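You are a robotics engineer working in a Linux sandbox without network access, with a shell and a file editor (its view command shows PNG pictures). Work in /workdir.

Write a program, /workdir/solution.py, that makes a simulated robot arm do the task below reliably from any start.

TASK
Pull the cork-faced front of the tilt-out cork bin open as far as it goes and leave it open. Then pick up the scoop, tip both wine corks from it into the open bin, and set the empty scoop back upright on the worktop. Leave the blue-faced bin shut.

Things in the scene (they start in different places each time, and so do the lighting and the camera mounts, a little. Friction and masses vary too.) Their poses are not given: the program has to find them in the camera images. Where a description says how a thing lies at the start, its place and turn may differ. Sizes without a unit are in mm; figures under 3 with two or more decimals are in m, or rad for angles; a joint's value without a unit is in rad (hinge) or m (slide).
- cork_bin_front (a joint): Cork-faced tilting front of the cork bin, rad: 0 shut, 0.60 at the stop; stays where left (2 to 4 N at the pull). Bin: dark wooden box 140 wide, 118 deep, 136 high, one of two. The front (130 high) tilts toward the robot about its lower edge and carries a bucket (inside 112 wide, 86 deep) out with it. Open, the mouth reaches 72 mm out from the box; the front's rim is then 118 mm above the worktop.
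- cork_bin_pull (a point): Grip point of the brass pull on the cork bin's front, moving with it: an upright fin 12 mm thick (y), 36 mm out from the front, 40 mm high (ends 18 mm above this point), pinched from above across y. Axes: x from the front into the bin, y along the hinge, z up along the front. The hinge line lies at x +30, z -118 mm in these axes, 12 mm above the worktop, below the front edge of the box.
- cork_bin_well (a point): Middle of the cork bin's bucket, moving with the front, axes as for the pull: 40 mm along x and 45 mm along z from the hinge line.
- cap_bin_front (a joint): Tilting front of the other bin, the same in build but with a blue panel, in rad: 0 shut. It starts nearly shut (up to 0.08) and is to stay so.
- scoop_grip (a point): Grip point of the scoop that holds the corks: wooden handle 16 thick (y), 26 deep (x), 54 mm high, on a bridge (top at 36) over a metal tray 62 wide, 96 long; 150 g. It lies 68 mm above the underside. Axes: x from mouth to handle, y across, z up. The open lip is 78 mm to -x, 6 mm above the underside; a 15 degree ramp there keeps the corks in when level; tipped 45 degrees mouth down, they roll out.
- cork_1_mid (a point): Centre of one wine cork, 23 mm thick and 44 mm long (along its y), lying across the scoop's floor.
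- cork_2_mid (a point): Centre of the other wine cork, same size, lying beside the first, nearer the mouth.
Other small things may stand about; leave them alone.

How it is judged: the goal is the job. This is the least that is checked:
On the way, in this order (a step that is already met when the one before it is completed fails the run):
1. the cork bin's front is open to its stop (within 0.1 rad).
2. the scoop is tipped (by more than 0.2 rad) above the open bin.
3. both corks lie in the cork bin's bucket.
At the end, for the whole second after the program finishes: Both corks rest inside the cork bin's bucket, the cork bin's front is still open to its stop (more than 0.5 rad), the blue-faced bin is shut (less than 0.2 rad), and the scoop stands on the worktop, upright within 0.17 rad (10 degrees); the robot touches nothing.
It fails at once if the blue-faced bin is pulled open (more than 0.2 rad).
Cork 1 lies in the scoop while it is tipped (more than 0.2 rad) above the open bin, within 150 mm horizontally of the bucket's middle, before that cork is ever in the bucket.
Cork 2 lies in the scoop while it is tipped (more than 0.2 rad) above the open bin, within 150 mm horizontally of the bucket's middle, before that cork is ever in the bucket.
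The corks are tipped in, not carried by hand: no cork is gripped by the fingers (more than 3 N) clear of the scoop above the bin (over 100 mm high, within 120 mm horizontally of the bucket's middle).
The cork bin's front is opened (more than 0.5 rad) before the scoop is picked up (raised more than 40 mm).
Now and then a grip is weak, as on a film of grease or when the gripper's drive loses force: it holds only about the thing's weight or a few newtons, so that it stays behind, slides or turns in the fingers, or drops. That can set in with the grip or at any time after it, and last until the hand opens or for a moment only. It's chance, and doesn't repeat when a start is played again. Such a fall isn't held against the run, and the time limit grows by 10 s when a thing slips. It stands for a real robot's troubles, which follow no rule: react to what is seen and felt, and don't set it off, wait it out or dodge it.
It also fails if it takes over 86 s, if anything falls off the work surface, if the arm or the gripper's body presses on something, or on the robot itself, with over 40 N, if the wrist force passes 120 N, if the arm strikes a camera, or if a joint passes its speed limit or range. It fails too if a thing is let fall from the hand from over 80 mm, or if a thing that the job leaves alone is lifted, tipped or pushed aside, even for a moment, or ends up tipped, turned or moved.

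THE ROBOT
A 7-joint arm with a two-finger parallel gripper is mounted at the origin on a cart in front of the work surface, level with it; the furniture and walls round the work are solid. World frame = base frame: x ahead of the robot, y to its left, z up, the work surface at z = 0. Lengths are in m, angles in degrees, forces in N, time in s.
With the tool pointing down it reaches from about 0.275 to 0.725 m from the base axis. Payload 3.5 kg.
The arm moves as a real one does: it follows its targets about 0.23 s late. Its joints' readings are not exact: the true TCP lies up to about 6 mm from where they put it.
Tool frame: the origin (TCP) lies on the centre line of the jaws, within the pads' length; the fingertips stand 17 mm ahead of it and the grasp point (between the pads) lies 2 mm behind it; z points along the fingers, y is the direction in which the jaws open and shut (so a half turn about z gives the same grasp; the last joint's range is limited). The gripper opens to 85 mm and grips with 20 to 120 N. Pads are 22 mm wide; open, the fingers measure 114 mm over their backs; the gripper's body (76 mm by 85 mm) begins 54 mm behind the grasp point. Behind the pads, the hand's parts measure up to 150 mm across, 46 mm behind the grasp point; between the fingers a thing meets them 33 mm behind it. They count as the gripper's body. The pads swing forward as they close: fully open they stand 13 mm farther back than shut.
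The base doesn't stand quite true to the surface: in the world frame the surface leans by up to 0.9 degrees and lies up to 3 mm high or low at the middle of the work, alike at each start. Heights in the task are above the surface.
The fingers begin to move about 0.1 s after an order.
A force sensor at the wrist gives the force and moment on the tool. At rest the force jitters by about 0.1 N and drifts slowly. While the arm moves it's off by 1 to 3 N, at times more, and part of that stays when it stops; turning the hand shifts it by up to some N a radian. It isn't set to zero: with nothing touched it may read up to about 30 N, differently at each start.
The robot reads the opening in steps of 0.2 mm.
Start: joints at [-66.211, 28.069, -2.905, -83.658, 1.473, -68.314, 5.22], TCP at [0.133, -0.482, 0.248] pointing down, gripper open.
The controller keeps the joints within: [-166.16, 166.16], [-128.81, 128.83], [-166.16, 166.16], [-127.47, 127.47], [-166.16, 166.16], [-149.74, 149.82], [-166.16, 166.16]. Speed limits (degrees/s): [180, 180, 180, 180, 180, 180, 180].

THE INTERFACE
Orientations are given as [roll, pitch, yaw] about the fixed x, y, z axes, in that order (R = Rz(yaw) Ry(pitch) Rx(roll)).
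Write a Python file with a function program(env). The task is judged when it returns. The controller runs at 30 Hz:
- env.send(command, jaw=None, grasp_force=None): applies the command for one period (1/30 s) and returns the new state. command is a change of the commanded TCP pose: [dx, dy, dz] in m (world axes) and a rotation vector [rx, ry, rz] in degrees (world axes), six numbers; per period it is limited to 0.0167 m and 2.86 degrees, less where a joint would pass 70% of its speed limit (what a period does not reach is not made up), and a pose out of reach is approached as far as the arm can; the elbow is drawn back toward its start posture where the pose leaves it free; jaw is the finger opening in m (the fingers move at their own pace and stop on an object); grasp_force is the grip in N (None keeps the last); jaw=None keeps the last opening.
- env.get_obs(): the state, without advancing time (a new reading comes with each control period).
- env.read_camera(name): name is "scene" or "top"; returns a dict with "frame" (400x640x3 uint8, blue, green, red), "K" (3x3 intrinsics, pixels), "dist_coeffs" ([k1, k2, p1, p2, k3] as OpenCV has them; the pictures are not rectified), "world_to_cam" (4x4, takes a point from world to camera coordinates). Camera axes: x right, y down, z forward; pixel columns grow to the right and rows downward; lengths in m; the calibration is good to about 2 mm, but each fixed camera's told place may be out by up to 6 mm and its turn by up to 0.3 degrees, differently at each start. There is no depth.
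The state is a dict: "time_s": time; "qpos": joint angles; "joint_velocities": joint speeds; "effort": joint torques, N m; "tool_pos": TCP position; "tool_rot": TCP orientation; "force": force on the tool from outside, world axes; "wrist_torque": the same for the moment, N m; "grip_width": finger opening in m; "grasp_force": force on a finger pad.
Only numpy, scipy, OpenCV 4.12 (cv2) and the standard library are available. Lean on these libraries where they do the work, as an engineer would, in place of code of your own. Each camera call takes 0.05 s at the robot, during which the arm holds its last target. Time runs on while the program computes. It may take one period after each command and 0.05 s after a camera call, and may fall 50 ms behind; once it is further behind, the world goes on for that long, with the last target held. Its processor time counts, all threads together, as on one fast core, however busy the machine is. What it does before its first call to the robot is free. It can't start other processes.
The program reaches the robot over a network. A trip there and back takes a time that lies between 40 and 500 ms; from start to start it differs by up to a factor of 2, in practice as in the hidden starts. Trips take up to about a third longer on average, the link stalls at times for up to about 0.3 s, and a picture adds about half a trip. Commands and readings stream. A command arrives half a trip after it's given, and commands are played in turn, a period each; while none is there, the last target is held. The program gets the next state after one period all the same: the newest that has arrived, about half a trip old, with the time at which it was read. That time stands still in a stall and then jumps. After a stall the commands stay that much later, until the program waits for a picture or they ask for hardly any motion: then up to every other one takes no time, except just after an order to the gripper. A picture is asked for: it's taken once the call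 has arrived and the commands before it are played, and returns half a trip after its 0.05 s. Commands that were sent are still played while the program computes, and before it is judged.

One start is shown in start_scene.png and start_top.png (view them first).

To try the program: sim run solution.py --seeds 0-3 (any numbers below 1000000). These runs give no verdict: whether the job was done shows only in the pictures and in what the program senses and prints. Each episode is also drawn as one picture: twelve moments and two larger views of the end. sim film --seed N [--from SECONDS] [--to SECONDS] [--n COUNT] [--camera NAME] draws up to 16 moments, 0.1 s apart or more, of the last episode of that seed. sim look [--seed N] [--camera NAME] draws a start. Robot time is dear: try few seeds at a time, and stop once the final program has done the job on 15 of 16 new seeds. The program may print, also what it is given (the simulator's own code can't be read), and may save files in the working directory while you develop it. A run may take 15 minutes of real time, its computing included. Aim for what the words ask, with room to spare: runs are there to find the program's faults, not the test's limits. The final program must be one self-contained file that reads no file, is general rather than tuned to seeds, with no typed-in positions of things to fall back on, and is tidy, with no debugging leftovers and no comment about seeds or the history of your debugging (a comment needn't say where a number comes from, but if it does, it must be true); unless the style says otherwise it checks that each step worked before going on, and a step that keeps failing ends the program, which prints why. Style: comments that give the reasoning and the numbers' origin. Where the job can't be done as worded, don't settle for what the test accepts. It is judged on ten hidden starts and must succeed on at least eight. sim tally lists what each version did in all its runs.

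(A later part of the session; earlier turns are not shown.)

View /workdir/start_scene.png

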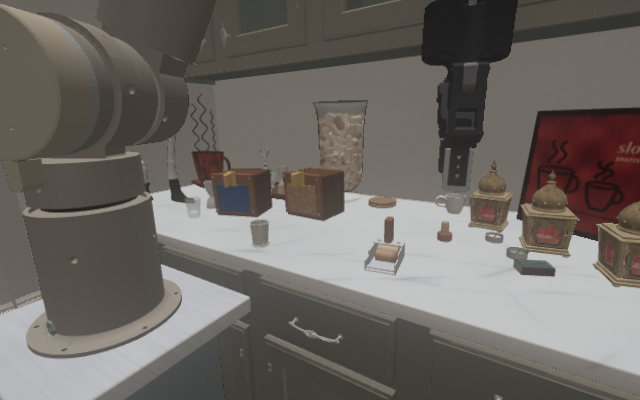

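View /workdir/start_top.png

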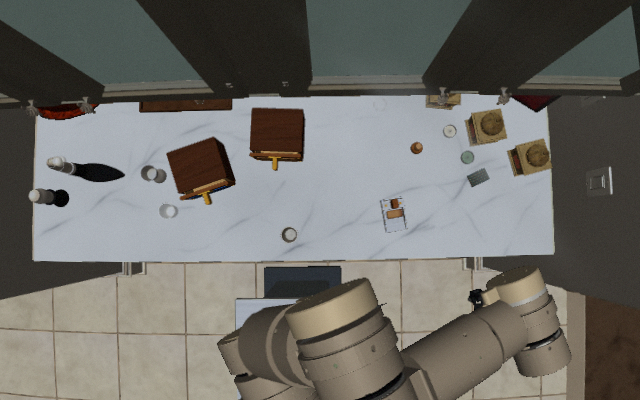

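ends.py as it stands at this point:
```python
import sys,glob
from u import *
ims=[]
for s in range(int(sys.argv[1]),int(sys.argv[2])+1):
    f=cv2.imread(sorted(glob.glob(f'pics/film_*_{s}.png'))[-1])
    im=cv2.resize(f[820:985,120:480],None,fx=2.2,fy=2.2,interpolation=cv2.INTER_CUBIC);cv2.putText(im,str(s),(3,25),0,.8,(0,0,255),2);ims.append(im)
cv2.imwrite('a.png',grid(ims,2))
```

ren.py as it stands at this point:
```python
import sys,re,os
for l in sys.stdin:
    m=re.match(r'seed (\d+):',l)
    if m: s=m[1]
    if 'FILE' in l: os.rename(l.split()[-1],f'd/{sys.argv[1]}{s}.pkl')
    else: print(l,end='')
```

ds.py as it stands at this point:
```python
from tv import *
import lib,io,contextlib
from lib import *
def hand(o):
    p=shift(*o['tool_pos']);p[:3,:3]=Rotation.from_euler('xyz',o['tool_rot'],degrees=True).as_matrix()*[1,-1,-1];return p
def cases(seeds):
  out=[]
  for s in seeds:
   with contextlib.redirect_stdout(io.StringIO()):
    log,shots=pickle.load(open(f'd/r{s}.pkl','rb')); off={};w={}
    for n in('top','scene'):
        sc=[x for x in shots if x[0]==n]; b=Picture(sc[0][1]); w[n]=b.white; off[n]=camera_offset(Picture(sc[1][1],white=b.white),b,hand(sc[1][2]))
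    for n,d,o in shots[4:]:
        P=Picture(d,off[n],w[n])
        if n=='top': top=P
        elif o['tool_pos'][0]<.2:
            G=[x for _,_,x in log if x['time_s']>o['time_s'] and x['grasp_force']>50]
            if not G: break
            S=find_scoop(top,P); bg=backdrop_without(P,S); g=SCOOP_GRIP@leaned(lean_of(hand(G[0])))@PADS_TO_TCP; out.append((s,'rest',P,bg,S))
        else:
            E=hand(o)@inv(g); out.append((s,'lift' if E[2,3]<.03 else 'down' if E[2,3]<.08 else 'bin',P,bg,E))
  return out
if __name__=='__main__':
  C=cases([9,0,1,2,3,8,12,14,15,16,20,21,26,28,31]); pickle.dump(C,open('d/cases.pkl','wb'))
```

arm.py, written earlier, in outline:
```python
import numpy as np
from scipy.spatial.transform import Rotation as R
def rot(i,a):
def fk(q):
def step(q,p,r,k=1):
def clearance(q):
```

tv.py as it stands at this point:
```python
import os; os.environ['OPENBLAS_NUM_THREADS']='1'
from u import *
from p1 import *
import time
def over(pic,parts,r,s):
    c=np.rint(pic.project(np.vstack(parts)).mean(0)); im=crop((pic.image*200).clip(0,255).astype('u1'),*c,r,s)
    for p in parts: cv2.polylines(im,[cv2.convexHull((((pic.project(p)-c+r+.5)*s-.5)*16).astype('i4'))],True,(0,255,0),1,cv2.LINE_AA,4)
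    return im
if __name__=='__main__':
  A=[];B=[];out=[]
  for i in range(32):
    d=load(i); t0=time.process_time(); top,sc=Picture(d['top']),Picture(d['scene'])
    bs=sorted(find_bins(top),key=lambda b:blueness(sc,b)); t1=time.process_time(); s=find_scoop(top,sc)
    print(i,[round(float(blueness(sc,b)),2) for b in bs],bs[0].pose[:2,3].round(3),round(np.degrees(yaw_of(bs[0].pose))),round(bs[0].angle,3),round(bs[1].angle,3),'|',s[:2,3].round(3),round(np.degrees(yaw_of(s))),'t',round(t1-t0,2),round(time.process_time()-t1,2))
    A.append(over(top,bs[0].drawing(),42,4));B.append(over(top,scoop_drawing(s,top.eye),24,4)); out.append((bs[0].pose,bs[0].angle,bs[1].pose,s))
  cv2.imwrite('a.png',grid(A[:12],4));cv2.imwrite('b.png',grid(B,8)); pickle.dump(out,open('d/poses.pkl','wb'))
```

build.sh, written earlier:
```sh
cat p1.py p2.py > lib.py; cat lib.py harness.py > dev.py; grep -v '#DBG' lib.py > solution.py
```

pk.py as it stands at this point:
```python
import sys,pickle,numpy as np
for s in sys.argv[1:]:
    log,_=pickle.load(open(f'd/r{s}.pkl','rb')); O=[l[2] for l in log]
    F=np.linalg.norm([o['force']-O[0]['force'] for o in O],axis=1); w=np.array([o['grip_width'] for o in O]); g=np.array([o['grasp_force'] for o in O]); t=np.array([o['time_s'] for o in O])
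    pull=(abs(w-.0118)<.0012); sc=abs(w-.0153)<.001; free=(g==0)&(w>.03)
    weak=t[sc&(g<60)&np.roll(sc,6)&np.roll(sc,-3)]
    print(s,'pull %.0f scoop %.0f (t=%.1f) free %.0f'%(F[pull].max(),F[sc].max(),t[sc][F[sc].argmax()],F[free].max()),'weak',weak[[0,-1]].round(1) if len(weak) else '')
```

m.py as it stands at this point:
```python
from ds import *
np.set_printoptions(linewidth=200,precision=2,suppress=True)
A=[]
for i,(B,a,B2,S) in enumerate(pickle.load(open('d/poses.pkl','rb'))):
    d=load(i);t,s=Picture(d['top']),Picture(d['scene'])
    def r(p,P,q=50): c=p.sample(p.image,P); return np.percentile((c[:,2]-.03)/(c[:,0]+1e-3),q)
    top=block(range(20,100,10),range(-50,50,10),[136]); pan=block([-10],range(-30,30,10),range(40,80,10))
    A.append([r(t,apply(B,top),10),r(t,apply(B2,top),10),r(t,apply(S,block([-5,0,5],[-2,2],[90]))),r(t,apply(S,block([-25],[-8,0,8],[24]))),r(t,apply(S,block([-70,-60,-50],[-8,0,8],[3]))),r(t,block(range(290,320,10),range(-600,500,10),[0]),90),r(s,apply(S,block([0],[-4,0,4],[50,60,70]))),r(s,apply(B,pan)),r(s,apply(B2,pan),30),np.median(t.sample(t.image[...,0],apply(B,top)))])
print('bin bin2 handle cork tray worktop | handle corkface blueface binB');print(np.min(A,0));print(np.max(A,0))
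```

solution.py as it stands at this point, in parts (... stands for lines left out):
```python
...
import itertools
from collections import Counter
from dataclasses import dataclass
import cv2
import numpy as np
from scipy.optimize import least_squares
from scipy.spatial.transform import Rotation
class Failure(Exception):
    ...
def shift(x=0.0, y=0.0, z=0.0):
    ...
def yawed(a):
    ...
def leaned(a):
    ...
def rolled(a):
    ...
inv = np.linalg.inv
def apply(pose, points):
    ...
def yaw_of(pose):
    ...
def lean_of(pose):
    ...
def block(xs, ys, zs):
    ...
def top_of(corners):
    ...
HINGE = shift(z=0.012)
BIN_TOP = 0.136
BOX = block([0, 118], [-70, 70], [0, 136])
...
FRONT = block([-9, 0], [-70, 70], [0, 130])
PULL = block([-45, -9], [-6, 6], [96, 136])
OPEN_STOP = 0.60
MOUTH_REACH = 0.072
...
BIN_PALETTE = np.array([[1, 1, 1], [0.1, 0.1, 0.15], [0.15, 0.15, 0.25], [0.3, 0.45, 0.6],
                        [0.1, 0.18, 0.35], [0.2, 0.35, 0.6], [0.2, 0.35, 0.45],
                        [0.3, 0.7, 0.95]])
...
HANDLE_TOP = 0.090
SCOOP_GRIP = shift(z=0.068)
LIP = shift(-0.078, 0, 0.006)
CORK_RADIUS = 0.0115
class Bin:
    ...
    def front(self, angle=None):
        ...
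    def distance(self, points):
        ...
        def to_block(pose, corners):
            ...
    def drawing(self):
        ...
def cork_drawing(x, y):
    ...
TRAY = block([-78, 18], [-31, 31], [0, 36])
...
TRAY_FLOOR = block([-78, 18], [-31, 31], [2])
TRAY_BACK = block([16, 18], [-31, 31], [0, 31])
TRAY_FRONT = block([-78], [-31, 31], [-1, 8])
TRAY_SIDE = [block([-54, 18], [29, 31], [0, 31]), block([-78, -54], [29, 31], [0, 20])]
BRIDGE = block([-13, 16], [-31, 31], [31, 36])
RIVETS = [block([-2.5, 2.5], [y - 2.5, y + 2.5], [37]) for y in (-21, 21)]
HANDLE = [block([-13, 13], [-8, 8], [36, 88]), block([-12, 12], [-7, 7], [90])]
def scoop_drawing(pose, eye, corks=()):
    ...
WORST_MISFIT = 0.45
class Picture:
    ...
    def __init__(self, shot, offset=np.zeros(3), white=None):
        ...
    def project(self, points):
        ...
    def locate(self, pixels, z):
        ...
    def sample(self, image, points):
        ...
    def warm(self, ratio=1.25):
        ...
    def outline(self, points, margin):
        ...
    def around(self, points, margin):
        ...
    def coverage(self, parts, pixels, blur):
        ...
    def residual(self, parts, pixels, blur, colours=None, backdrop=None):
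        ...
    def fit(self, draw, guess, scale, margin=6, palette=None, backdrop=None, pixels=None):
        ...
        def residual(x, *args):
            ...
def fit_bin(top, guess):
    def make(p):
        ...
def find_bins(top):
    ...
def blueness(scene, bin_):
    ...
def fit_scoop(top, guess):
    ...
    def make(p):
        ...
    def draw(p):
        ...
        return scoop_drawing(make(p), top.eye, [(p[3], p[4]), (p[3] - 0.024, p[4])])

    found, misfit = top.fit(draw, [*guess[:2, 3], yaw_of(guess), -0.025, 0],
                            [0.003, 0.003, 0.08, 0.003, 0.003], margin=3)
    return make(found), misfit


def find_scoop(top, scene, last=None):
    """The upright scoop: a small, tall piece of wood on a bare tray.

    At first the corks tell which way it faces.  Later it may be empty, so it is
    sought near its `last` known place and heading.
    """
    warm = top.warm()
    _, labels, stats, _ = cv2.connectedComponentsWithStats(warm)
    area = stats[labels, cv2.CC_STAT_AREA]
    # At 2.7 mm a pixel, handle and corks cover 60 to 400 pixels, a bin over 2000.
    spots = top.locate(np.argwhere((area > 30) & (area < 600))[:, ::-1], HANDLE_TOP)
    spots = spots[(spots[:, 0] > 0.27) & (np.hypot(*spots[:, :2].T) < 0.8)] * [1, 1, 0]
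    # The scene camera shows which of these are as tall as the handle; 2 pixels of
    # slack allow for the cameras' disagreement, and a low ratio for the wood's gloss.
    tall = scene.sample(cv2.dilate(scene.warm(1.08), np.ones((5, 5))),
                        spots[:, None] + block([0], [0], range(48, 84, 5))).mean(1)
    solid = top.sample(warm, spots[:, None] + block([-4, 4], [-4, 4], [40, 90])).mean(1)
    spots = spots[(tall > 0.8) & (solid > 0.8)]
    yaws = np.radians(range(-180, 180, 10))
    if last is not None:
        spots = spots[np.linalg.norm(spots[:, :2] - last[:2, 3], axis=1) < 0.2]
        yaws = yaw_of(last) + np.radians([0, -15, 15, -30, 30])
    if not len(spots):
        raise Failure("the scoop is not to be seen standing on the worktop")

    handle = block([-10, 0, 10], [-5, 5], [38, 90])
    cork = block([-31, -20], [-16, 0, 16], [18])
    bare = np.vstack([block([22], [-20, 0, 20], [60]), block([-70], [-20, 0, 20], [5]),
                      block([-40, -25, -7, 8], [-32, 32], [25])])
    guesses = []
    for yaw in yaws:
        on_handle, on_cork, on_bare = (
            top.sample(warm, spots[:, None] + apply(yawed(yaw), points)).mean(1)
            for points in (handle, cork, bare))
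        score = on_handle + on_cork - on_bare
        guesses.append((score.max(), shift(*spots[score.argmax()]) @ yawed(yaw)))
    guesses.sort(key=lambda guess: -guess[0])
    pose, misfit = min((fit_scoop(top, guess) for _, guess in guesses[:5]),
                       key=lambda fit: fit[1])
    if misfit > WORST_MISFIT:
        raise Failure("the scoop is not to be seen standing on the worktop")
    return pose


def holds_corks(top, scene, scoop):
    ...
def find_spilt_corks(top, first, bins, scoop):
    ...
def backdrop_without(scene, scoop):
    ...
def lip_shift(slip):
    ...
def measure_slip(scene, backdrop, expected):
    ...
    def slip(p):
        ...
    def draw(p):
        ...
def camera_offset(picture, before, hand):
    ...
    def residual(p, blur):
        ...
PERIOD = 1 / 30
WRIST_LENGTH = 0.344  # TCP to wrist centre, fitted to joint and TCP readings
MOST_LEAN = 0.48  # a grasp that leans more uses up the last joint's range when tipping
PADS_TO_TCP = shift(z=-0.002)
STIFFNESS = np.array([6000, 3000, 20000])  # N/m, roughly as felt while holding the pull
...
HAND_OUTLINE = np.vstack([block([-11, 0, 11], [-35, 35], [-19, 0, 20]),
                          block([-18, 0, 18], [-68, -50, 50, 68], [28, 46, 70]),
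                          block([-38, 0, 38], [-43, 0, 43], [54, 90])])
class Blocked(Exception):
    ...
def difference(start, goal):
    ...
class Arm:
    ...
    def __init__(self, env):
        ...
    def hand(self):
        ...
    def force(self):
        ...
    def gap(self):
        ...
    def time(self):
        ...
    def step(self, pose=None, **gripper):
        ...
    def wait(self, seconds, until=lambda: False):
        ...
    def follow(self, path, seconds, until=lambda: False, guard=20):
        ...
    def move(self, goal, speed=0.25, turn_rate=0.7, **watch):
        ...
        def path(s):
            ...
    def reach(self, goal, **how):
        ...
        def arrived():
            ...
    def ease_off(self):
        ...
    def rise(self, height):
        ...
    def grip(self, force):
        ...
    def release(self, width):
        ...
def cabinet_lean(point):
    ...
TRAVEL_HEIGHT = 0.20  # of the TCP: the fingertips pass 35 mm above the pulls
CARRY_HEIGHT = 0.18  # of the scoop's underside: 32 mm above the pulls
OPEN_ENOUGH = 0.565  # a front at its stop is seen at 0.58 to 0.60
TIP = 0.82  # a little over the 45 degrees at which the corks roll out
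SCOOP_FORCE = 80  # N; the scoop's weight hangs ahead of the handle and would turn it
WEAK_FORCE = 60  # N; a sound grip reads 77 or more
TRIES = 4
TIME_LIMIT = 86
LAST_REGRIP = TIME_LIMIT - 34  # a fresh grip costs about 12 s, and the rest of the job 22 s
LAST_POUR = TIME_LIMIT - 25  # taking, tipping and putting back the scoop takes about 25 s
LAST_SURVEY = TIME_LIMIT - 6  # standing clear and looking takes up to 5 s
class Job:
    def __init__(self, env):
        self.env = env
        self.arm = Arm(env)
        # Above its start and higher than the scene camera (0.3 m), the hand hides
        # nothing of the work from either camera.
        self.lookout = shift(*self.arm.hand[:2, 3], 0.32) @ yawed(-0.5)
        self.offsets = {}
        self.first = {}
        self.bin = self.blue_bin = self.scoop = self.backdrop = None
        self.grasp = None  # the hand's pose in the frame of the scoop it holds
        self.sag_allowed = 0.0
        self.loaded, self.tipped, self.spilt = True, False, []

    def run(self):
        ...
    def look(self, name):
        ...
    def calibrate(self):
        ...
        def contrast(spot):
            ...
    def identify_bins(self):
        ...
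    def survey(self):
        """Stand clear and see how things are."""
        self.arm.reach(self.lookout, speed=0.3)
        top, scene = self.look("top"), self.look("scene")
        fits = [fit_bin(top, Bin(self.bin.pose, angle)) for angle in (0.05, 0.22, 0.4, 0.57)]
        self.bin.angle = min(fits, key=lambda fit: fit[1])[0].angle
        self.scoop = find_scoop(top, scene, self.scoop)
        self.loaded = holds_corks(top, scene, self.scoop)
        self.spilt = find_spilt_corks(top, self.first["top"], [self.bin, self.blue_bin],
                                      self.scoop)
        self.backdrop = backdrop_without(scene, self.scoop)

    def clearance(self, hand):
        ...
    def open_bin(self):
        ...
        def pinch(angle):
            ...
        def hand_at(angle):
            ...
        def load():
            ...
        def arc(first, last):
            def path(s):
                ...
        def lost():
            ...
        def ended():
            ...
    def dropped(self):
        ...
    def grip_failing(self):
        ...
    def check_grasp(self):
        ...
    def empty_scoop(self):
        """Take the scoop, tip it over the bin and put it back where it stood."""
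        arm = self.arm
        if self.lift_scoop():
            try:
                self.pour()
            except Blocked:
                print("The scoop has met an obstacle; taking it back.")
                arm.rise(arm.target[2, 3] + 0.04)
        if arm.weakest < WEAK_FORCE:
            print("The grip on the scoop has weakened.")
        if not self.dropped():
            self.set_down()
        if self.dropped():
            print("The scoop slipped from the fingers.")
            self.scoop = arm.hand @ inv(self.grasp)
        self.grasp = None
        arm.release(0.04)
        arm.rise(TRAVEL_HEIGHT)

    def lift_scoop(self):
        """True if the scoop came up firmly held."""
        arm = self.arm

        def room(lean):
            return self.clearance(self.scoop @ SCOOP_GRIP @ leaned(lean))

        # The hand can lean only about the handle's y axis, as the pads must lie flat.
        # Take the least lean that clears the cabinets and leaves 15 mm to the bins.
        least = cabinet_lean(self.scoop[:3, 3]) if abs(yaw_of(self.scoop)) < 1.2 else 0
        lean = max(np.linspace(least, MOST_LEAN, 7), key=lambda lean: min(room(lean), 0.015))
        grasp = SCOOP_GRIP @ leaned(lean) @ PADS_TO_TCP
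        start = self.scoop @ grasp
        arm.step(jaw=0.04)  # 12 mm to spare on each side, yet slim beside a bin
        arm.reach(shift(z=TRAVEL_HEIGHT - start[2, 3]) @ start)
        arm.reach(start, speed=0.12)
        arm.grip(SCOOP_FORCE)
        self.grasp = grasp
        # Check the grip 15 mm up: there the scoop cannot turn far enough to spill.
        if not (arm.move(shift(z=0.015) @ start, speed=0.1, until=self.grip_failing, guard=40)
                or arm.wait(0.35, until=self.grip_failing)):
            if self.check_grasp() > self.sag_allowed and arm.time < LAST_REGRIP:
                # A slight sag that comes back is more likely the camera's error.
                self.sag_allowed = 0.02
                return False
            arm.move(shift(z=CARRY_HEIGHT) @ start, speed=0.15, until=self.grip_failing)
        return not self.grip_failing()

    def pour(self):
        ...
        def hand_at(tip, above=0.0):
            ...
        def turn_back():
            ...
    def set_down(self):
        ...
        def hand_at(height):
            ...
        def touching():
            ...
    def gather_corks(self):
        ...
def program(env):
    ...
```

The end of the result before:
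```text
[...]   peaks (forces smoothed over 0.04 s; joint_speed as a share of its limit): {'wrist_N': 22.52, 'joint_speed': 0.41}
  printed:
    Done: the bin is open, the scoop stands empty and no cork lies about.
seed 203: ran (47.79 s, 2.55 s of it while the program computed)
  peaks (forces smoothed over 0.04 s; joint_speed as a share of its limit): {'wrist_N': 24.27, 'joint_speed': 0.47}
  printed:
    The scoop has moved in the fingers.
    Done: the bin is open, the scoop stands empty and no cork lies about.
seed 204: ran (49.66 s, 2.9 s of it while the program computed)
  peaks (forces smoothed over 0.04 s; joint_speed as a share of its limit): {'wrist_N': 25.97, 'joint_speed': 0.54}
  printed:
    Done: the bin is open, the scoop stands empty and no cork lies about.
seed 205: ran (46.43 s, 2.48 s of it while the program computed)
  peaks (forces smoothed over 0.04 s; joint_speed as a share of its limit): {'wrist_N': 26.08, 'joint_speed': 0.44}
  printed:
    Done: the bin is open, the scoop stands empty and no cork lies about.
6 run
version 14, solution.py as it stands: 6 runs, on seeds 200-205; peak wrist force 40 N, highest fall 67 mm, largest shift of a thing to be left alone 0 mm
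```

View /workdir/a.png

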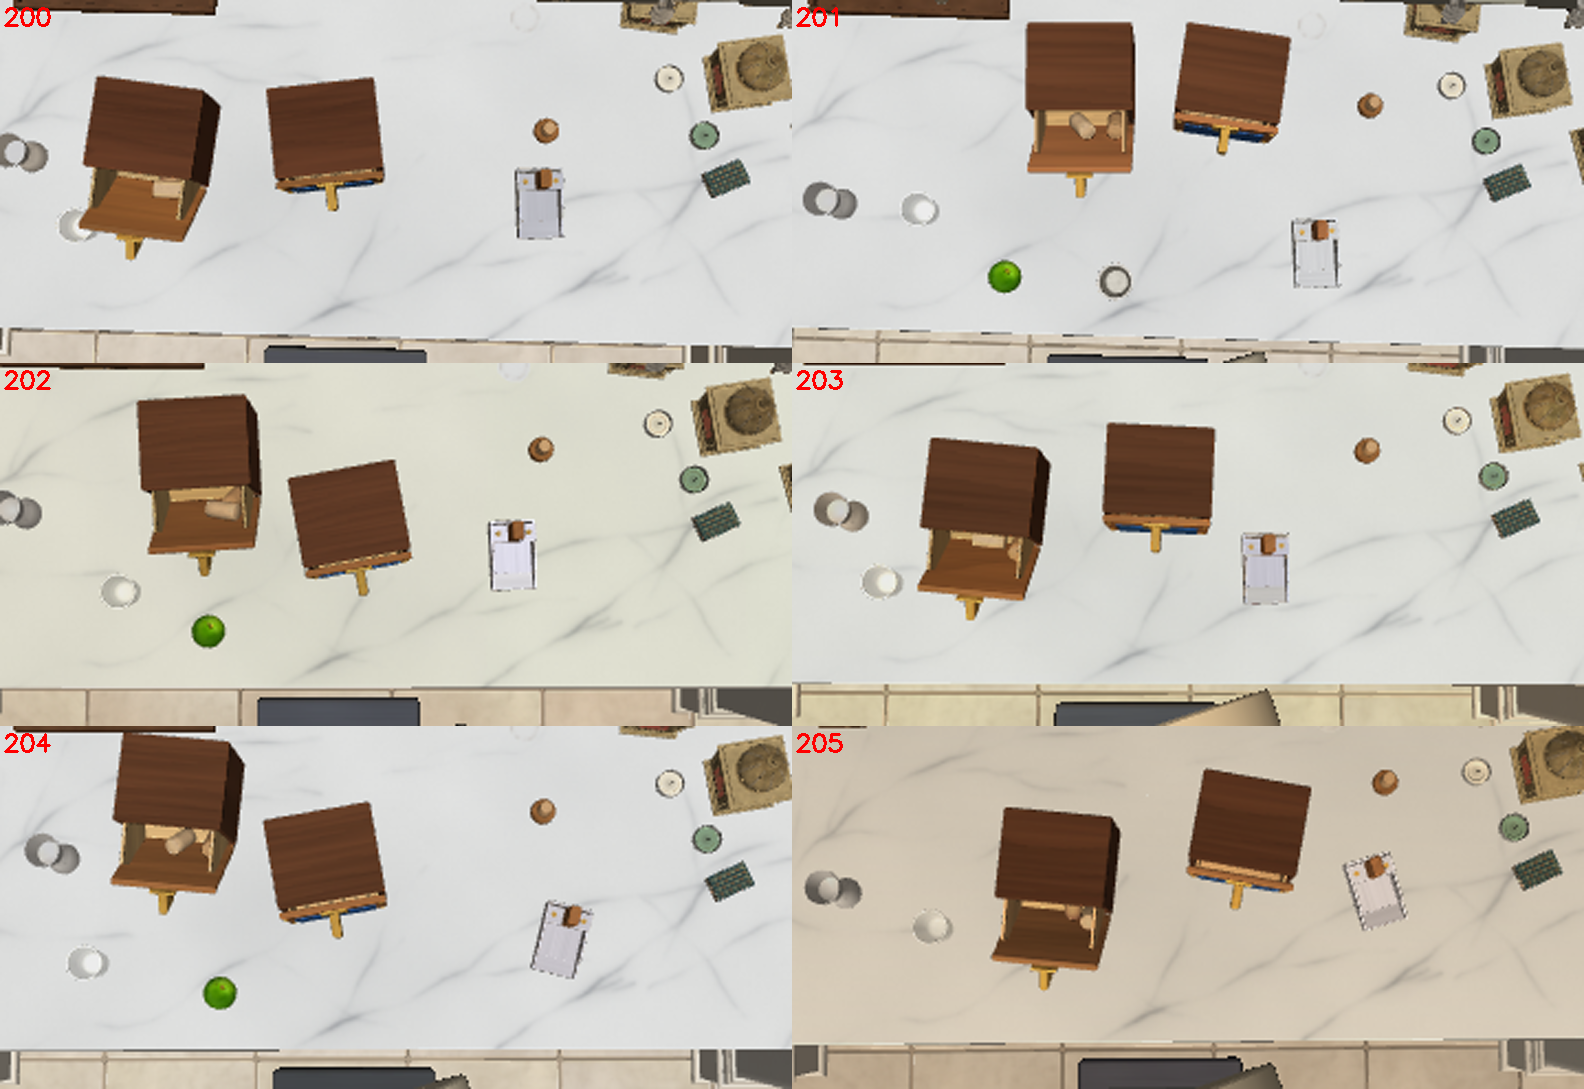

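```bash
cd /workdir; sim run solution.py --seeds 206-215 | grep -v drawn; sim tally | tail -1; python3 ends.py 206 215
```

View /workdir/a.png

```text
seed 206: ran (49.18 s, 2.79 s of it while the program computed)
  peaks (forces smoothed over 0.04 s; joint_speed as a share of its limit): {'wrist_N': 31.48, 'joint_speed': 0.49}
  printed:
    Done: the bin is open, the scoop stands empty and no cork lies about.
seed 207: ran (49.43 s, 2.57 s of it while the program computed)
  peaks (forces smoothed over 0.04 s; joint_speed as a share of its limit): {'wrist_N': 25.94, 'joint_speed': 0.47}
  printed:
    Done: the bin is open, the scoop stands empty and no cork lies about.
seed 208: ran (47.86 s, 2.8 s of it while the program computed)
  peaks (forces smoothed over 0.04 s; joint_speed as a share of its limit): {'wrist_N': 32.19, 'joint_speed': 0.46}
  printed:
    Done: the bin is open, the scoop stands empty and no cork lies about.
seed 209: ran (44.38 s, 2.63 s of it while the program computed)
  peaks (forces smoothed over 0.04 s; joint_speed as a share of its limit): {'wrist_N': 33.28, 'joint_speed': 0.43}
  printed:
    Done: the bin is open, the scoop stands empty and no cork lies about.
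seed 210: ran (45.69 s, 2.71 s of it while the program computed)
  peaks (forces smoothed over 0.04 s; joint_speed as a share of its limit): {'wrist_N': 35.46, 'joint_speed': 0.46}
  printed:
    Done: the bin is open, the scoop stands empty and no cork lies about.
seed 211: ran (47.32 s, 2.8 s of it while the program computed)
  peaks (forces smoothed over 0.04 s; joint_speed as a share of its limit): {'wrist_N': 26.91, 'joint_speed': 0.44}
  printed:
    The grip on the scoop has weakened.
    The scoop has moved in the fingers.
    Done: the bin is open, the scoop stands empty and no cork lies about.
seed 212: ran (45.54 s, 2.73 s of it while the program computed)
  peaks (forces smoothed over 0.04 s; joint_speed as a share of its limit): {'wrist_N': 28.56, 'joint_speed': 0.37}
  printed:
    Done: the bin is open, the scoop stands empty and no cork lies about.
seed 213: ran (62.95 s, 4.33 s of it while the program computed)
  peaks (forces smoothed over 0.04 s; joint_speed as a share of its limit): {'wrist_N': 26.49, 'joint_speed': 0.39}
  printed:
    The grip on the scoop has weakened.
    The scoop has moved in the fingers.
    Done: the bin is open, the scoop stands empty and no cork lies about.
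seed 214: stopped at 50.33 s: the arm or the gripper's body pressed on something with over 40 N (arm wrist1 on wall_cabinet_c26) (50.33 s, 2.86 s of it while the program computed)
  peaks (forces smoothed over 0.04 s; joint_speed as a share of its limit): {'wrist_N': 31.76, 'joint_speed': 0.35}
seed 215: ran (44.48 s, 2.55 s of it while the program computed)
  peaks (forces smoothed over 0.04 s; joint_speed as a share of its limit): {'wrist_N': 30.76, 'joint_speed': 0.41}
  printed:
    Done: the bin is open, the scoop stands empty and no cork lies about.
10 run
version 14, solution.py as it stands: 16 runs, on seeds 200-215; peak wrist force 40 N, highest fall 72 mm, largest shift of a thing to be left alone 0 mm
```

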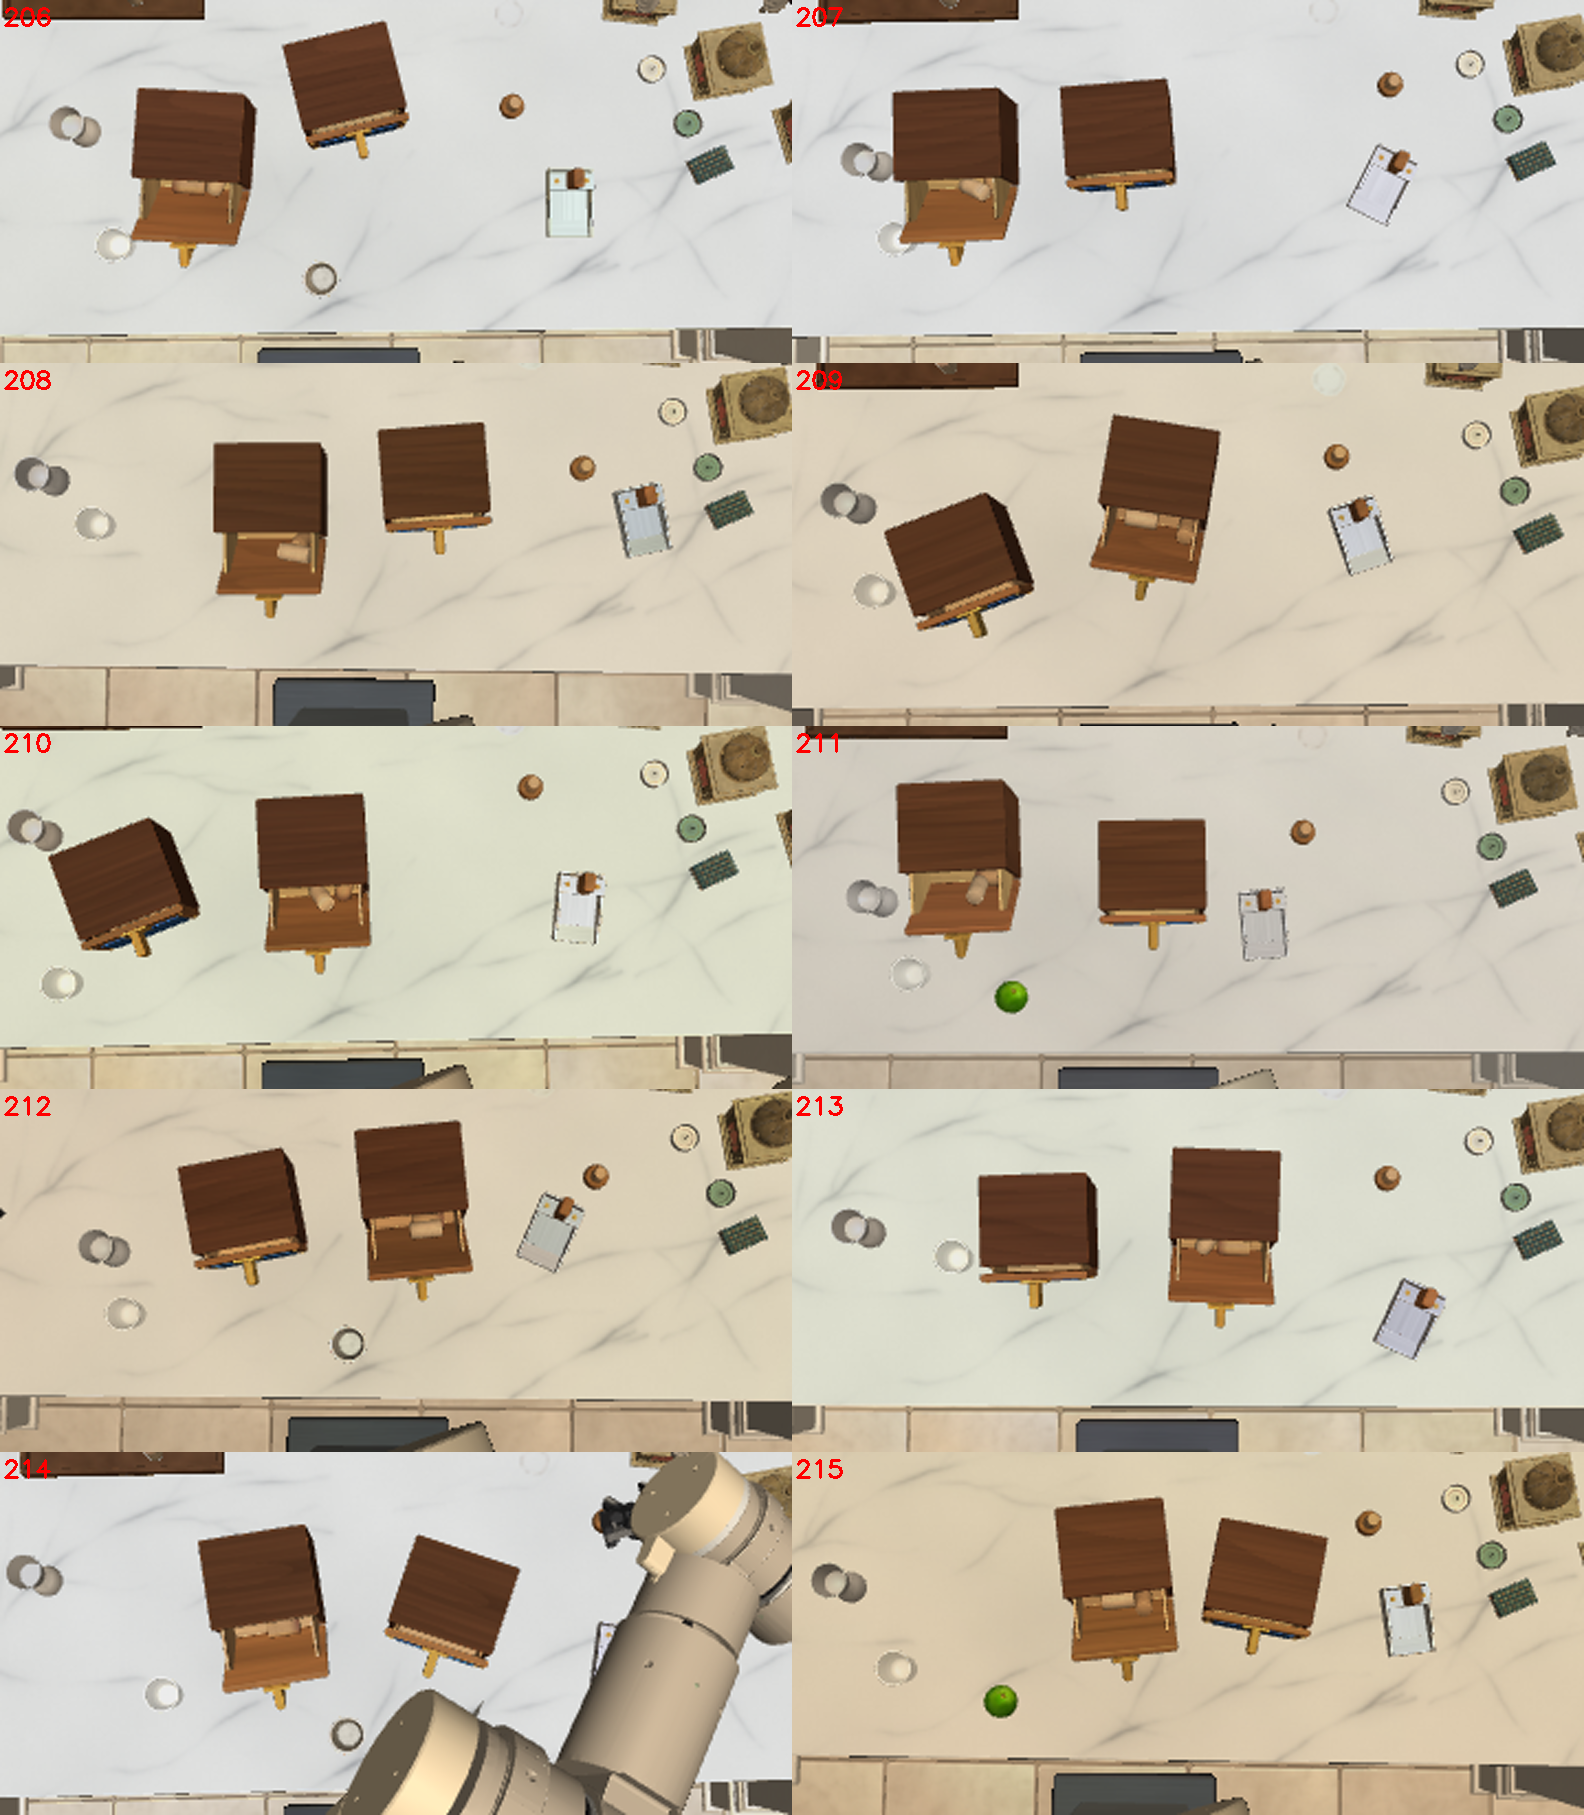

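```bash
cd /workdir; sim run dev.py --seeds 214 | python3 ren.py r; cat > m.py <<'E'
from ds import *
import arm
for s in (214,6,9,31,16,12,14):
    log,_=pickle.load(open(f'd/r{s}.pkl','rb')); c=[arm.clearance(np.radians(o['qpos']))[0] for _,_,o in log[::-3]]
    print(s,'model clearance min %.3f last %.3f'%(min(c),c[0]))
src=open('lib.py').read().replace("    guesses.sort(key=lambda guess: -guess[0])","    return guesses").replace("guesses.append((score.max(), shift(*spots[score.argmax()]) @ yawed(yaw)))","guesses.append((score,spots))").replace("(tall > 0.8) &","")
ns={'__name__':'lib'};exec(src,ns)
for i,(B,a,B2,S) in enumerate(pickle.load(open('d/poses.pkl','rb'))):
    d=load(i);G=ns['find_scoop'](Picture(d['top']),Picture(d['scene']));sc=np.max([g[0] for g in G],0);n=np.linalg.norm(G[0][1]-S[:3,3],axis=1)
    print('%.2f/%.2f/%.2f'%(sc[n<.012].max(),sc[(n>.015)&(n<.05)].max(),sc[n>.05].max()),end='  ')
E
python3 m.py
```

```text
seed 214: stopped at 49.91 s: the arm or the gripper's body pressed on something with over 40 N (arm wrist1 on wall_cabinet_c26) (49.91 s, 3.08 s of it while the program computed)
  peaks (forces smoothed over 0.04 s; joint_speed as a share of its limit): {'wrist_N': 32.43, 'joint_speed': 0.35}
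  printed:
    offset [-0.006   0.0021 -0.0005] 0.005
    offset [-0.0022  0.0014 -0.0048] 0.018
    bin [0.4872 0.0829] 0.045
    STEP 3.7 open_bin
    pulled 0.649 (np.float64(13.125805396706971), array([-5.0034996 ,  1.97214999,  3.5316724 ])) [-0.0008  0.0053  0.0007] 0.011786
    angle 0.588 [0.121, 0.047, 0.043, 0.043]
    scoop [ 0.4673 -0.3937] -0.177 misfit 0.14
    loaded 0.36 0.52
    STEP 18.0 empty_scoop
    lean 0.18 0.099
    slip [-0.002 -0.006  0.001 -0.009] 0.18
    slip [ 0.001 -0.022  0.005  0.014] 0.058
    slip [-0.001 -0.019  0.001 -0.005] 0.161
    down [-0.9  1.4  6.9] 0.0669
    angle 0.59 [0.134, 0.05, 0.046, 0.046]
    scoop [ 0.6226 -0.3703] 0.253 misfit 0.099
    loaded 0.0 1.0
    STEP 45.7 empty_scoop
    lean 0.48 0.072
    
seed 214 drawn, picture: /workdir/pics/film_86_214.png
1 run
214 model clearance min 0.001 last 0.001
6 model clearance min 0.033 last 0.312
9 model clearance min 0.044 last 0.081
31 model clearance min 0.030 last 0.316
16 model clearance min 0.046 last 0.315
12 model clearance min 0.043 last 0.316
14 model clearance min 0.046 last 0.316
2.00/1.83/1.50  1.92/1.67/1.50  2.00/1.85/1.50  1.92/1.86/1.50  2.00/1.86/1.50  2.00/2.00/1.50  1.92/1.85/1.50  1.83/1.86/1.50  1.83/1.93/1.50  1.92/1.83/1.50  1.83/1.92/1.50  2.00/1.68/1.50  1.92/1.83/1.50  1.92/1.75/1.50  1.92/1.75/1.50  1.83/1.67/1.50  2.00/2.00/1.50  1.67/1.76/1.50  1.83/1.85/1.50  1.92/1.76/1.50  1.92/1.77/1.50  1.92/1.85/1.50  1.92/1.75/1.50  2.00/1.92/1.50  1.92/1.76/1.50  2.00/1.76/1.50  1.92/1.69/1.50  2.00/1.79/1.50  2.00/1.76/1.50  1.83/1.67/1.50  2.00/1.68/1.50  1.92/1.83/1.50
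```

```bash
cd /workdir; python3 - <<'E'
s=open('p1.py').read()
s=s.replace("def find_scoop(top, scene, last=None):","def find_scoop(top, scene, last=None, within=0.0, clutter=0):")
s=s.replace('''At first the corks tell which way it faces.  Later it may be empty, so it is
    sought near its `last` known place and heading.
    """
    warm = top.warm()''','''At first the corks tell it from other wooden things and show which way it faces.
    Later it may be empty, so it is sought `within` some distance of its `last` known
    pose, and not on the mask of `clutter` that was there beside it from the start.
    """
    warm = top.warm() * (1 - clutter)''')
s=s.replace("axis=1) < 0.2]","axis=1) < within]")
s=s.replace('''    pose, misfit = min((fit_scoop(top, guess) for _, guess in guesses[:5]),
                       key=lambda fit: fit[1])''','''    # The score picks the thing; misfits can be compared only between fits to that thing.
    poses = [pose for _, pose in guesses if np.linalg.norm((pose - guesses[0][1])[:2, 3]) < 0.05]
    pose, misfit = min((fit_scoop(top, pose) for pose in poses[:5]), key=lambda fit: fit[1])''')
open('p1.py','w').write(s)
s=open('p2.py').read()
s=s.replace('''        self.scoop = find_scoop(top, scene, self.scoop)
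''','''        if self.scoop is None:
            self.scoop = find_scoop(top, scene)
            outline = top.outline(np.vstack(scoop_drawing(self.scoop, top.eye)), 2)
            self.clutter = top.warm() & ~outline
        else:
            self.scoop = find_scoop(top, scene, self.scoop, self.search, self.clutter)
        self.search = SEARCH_PLACED
''')
s=s.replace("            self.scoop = arm.hand @ inv(self.grasp)\n","            self.scoop, self.search = arm.hand @ inv(self.grasp), SEARCH_DROPPED\n")
s=s.replace("self.scoop = self.backdrop = None\n","self.scoop = self.backdrop = self.clutter = None\n        self.search = SEARCH_PLACED\n")
s=s.replace("TRIES = 4\n","""SEARCH_PLACED = 0.04  # a scoop that was set down has moved by 10 mm at most in trials
SEARCH_DROPPED = 0.2  # one that fell from the moving hand is noticed late and may skid
FURTHEST_SCOOP = 0.61  # in x; from 0.62 on, the wrist meets the cabinets even at MOST_LEAN
TRIES = 4
""")
s=s.replace('''        arm = self.arm

        def room(lean):''','''        arm = self.arm
        if self.scoop[0, 3] > FURTHEST_SCOOP:
            raise Failure("the scoop stands too near the wall cabinets to be picked up")

        def room(lean):''')
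open('p2.py','w').write(s)
E
sh build.sh; python3 tv.py >/dev/null; cat > m.py <<'E'
from ds import *
A,B=[pickle.load(open(f'd/poses{k}.pkl','rb')) for k in('','0')]
print('start poses change',[max(abs(a[i]-b[i]).max() for a,b in zip(A,B)) for i in (0,3)])
for s in (0,1,2,3,8,9,12,14,15,16,20,21,22,26,28,31,214):
  out=[]
  with contextlib.redirect_stdout(io.StringIO()):
    log,shots=pickle.load(open(f'd/r{s}.pkl','rb')); off={};w={};S=None
    for n in('top','scene'):
        sc=[x for x in shots if x[0]==n]; b=Picture(sc[0][1]); w[n]=b.white; off[n]=camera_offset(Picture(sc[1][1],white=b.white),b,hand(sc[1][2]))
    for n,d,o in shots[4:]:
        P=Picture(d,off[n],w[n])
        if n=='top': top=P
        elif o['tool_pos'][0]<.2:
            if S is None: S=find_scoop(top,P); cl=top.warm()&~top.outline(np.vstack(scoop_drawing(S,top.eye)),2)
            else:
                T=[find_scoop(top,P,S,r,cl) for r in(.04,.2)]; out.append([round(float(np.linalg.norm((t-S)[:2,3]))*1e3) for t in T]+[bool(holds_corks(top,P,T[0]))]); S=T[1]
  print(s,out)
E
python3 m.py; awk 'length>99' solution.py; sim run solution.py --seeds 214 | grep -v drawn
```

```text
start poses change [np.float64(0.0007332132816003922), np.float64(0.0007825389384769066)]
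0 [[6, 6, False]]
1 [[4, 4, True], [4, 4, False]]
2 [[1, 1, False]]
3 [[4, 4, False]]
8 [[2, 2, False]]
9 [[0, 0, True], [7, 7, True], [9, 9, True], [9, 9, True]]
12 [[1, 1, False]]
14 [[2, 2, False]]
15 [[3, 3, False]]
16 [[2, 2, False]]
20 [[0, 0, True], [3, 3, False]]
21 [[33, 33, True], [3, 3, True], [1, 1, False]]
22 [[1, 1, False], [0, 0, True]]
26 [[1, 1, False]]
28 [[2, 2, False]]
31 [[1, 1, False]]
214 [[2, 2, False]]
seed 214: ran (48.38 s, 3.02 s of it while the program computed)
  peaks (forces smoothed over 0.04 s; joint_speed as a share of its limit): {'wrist_N': 31.76, 'joint_speed': 0.35}
  printed:
    Done: the bin is open, the scoop stands empty and no cork lies about.
1 run
```

```bash
cd /workdir; sim run solution.py --seeds 300-307 | grep -v 'drawn\|printed'; python3 ends.py 300 307
```

View /workdir/a.png

```text
seed 300: stopped at 6.32 s: the force at the wrist passed 120 N (6.32 s, 0.39 s of it while the program computed)
  peaks (forces smoothed over 0.04 s; joint_speed as a share of its limit): {'wrist_N': 124.31, 'joint_speed': 0.42}
    The hand met an obstacle; backing off.
seed 301: ran (42.72 s, 2.58 s of it while the program computed)
  peaks (forces smoothed over 0.04 s; joint_speed as a share of its limit): {'wrist_N': 26.72, 'joint_speed': 0.34}
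    Done: the bin is open, the scoop stands empty and no cork lies about.
seed 302: ran (44.57 s, 2.83 s of it while the program computed)
  peaks (forces smoothed over 0.04 s; joint_speed as a share of its limit): {'wrist_N': 26.67, 'joint_speed': 0.37}
    Done: the bin is open, the scoop stands empty and no cork lies about.
seed 303: ran (42.04 s, 2.81 s of it while the program computed)
  peaks (forces smoothed over 0.04 s; joint_speed as a share of its limit): {'wrist_N': 25.57, 'joint_speed': 0.41}
    Done: the bin is open, the scoop stands empty and no cork lies about.
seed 304: ran (47.29 s, 2.58 s of it while the program computed)
  peaks (forces smoothed over 0.04 s; joint_speed as a share of its limit): {'wrist_N': 31.39, 'joint_speed': 0.36}
    Done: the bin is open, the scoop stands empty and no cork lies about.
seed 305: ran (45.9 s, 2.96 s of it while the program computed)
  peaks (forces smoothed over 0.04 s; joint_speed as a share of its limit): {'wrist_N': 25.91, 'joint_speed': 0.35}
    Done: the bin is open, the scoop stands empty and no cork lies about.
seed 306: ran (45.17 s, 2.64 s of it while the program computed)
  peaks (forces smoothed over 0.04 s; joint_speed as a share of its limit): {'wrist_N': 30.78, 'joint_speed': 0.39}
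    Done: the bin is open, the scoop stands empty and no cork lies about.
seed 307: ran (45.46 s, 2.73 s of it while the program computed)
  peaks (forces smoothed over 0.04 s; joint_speed as a share of its limit): {'wrist_N': 23.4, 'joint_speed': 0.43}
    Done: the bin is open, the scoop stands empty and no cork lies about.
8 run
```

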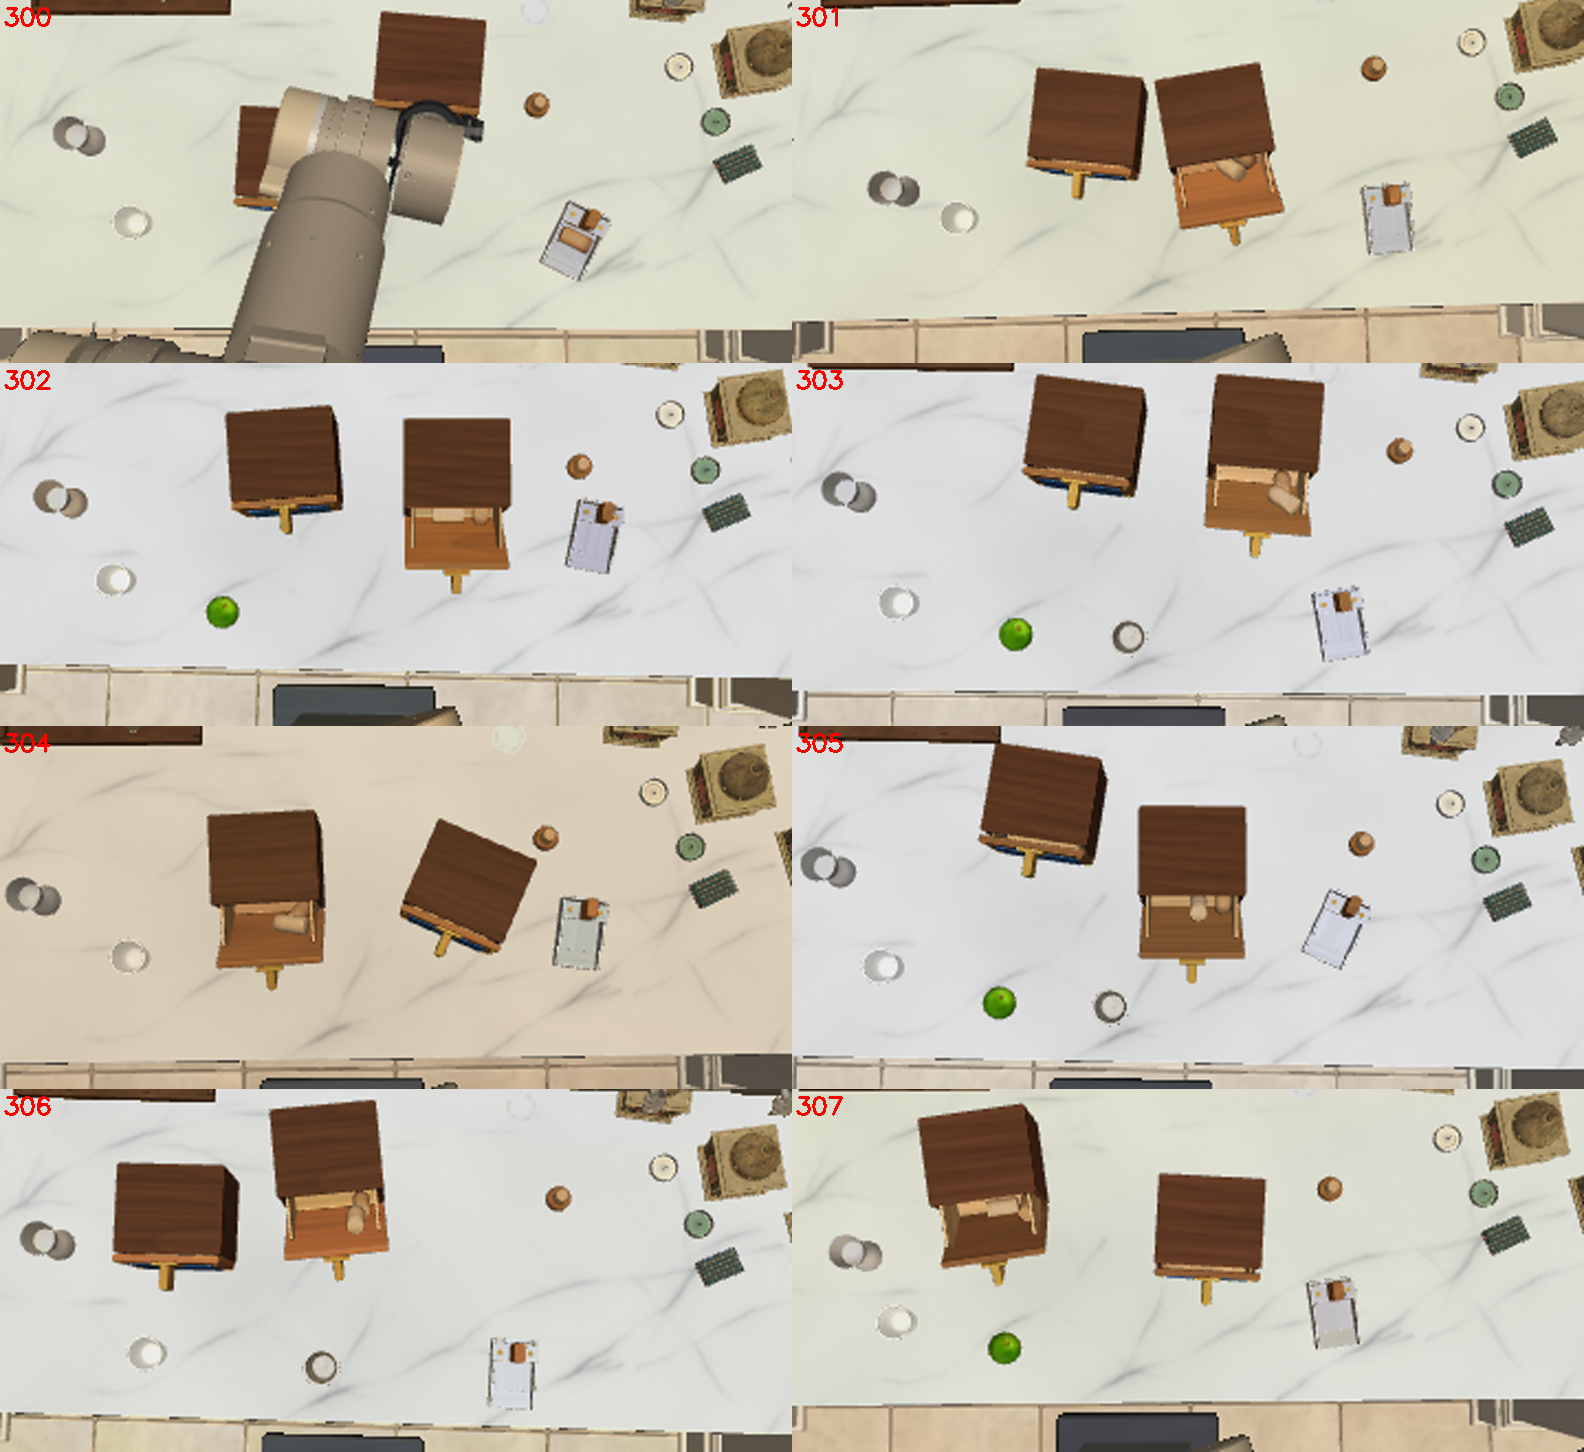

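```bash
cd /workdir; (cat dev.py; echo '
def _r(self):
    self.calibrate(); self.identify_bins()
Job.run=_r') > inj.py; sim run inj.py --seeds 300 | python3 ren.py r; cat > m.py <<'E'
from ds import *
log,shots=pickle.load(open('d/r300.pkl','rb'));ims=[]
pickle.dump({'top':shots[0][1],'scene':shots[1][1]},open('d/s32.pkl','wb'))
for i in(32,13,7):
  P=Picture(load(i)['top'])
  for b in find_bins(P): print(b.pose[:2,3],yaw_of(b.pose),b.angle,fit_bin(P,b)[1]); ims.append(over(P,b.drawing(),50,4))
b=Picture(shots[0][1]); H=hand(shots[2][2]); off=camera_offset(Picture(shots[2][1],white=b.white),b,H)
ims.append(over(Picture(shots[2][1],off,b.white),[apply(H,block([-11,11],[-13,13],[-17,18]))],50,4))
cv2.imwrite('a.png',grid(ims,4))
E
python3 m.py
```

View /workdir/a.png

```text
seed 300: ran (5.23 s, 0.37 s of it while the program computed)
  peaks (forces smoothed over 0.04 s; joint_speed as a share of its limit): {'wrist_N': 0.63, 'joint_speed': 0.25}
  printed:
    offset [-0.0046  0.0062 -0.0003] 0.006
    offset [-0.0022  0.0008 -0.0054] 0.038
    bin [ 0.564  -0.1257] -0.063
    Done: the bin is open, the scoop stands empty and no cork lies about.
    
seed 300 drawn, picture: /workdir/pics/film_96_300.png
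1 run
[ 0.55929088 -0.11944583] -0.08436971606249735 -0.06405079092677783 0.04864179347019169
[0.43551146 0.06011896] -0.056280814733603246 0.009350411309500248 0.04623299452234801
[ 0.52443783 -0.03280881] -0.0820051101009673 0.09840208060439809 0.026403415078243758
[0.56410645 0.23612469] 0.11990818947145533 0.007747364108004199 0.2682710911407032
[ 0.48316698 -0.05417486] -0.08642808166776819 0.01426812447126393 0.030828914118949762
[0.5525114  0.16475469] 0.1849022020473157 0.004370557731788811 0.13911905729114843
offset [-0.0046  0.0062 -0.0003] 0.006
```

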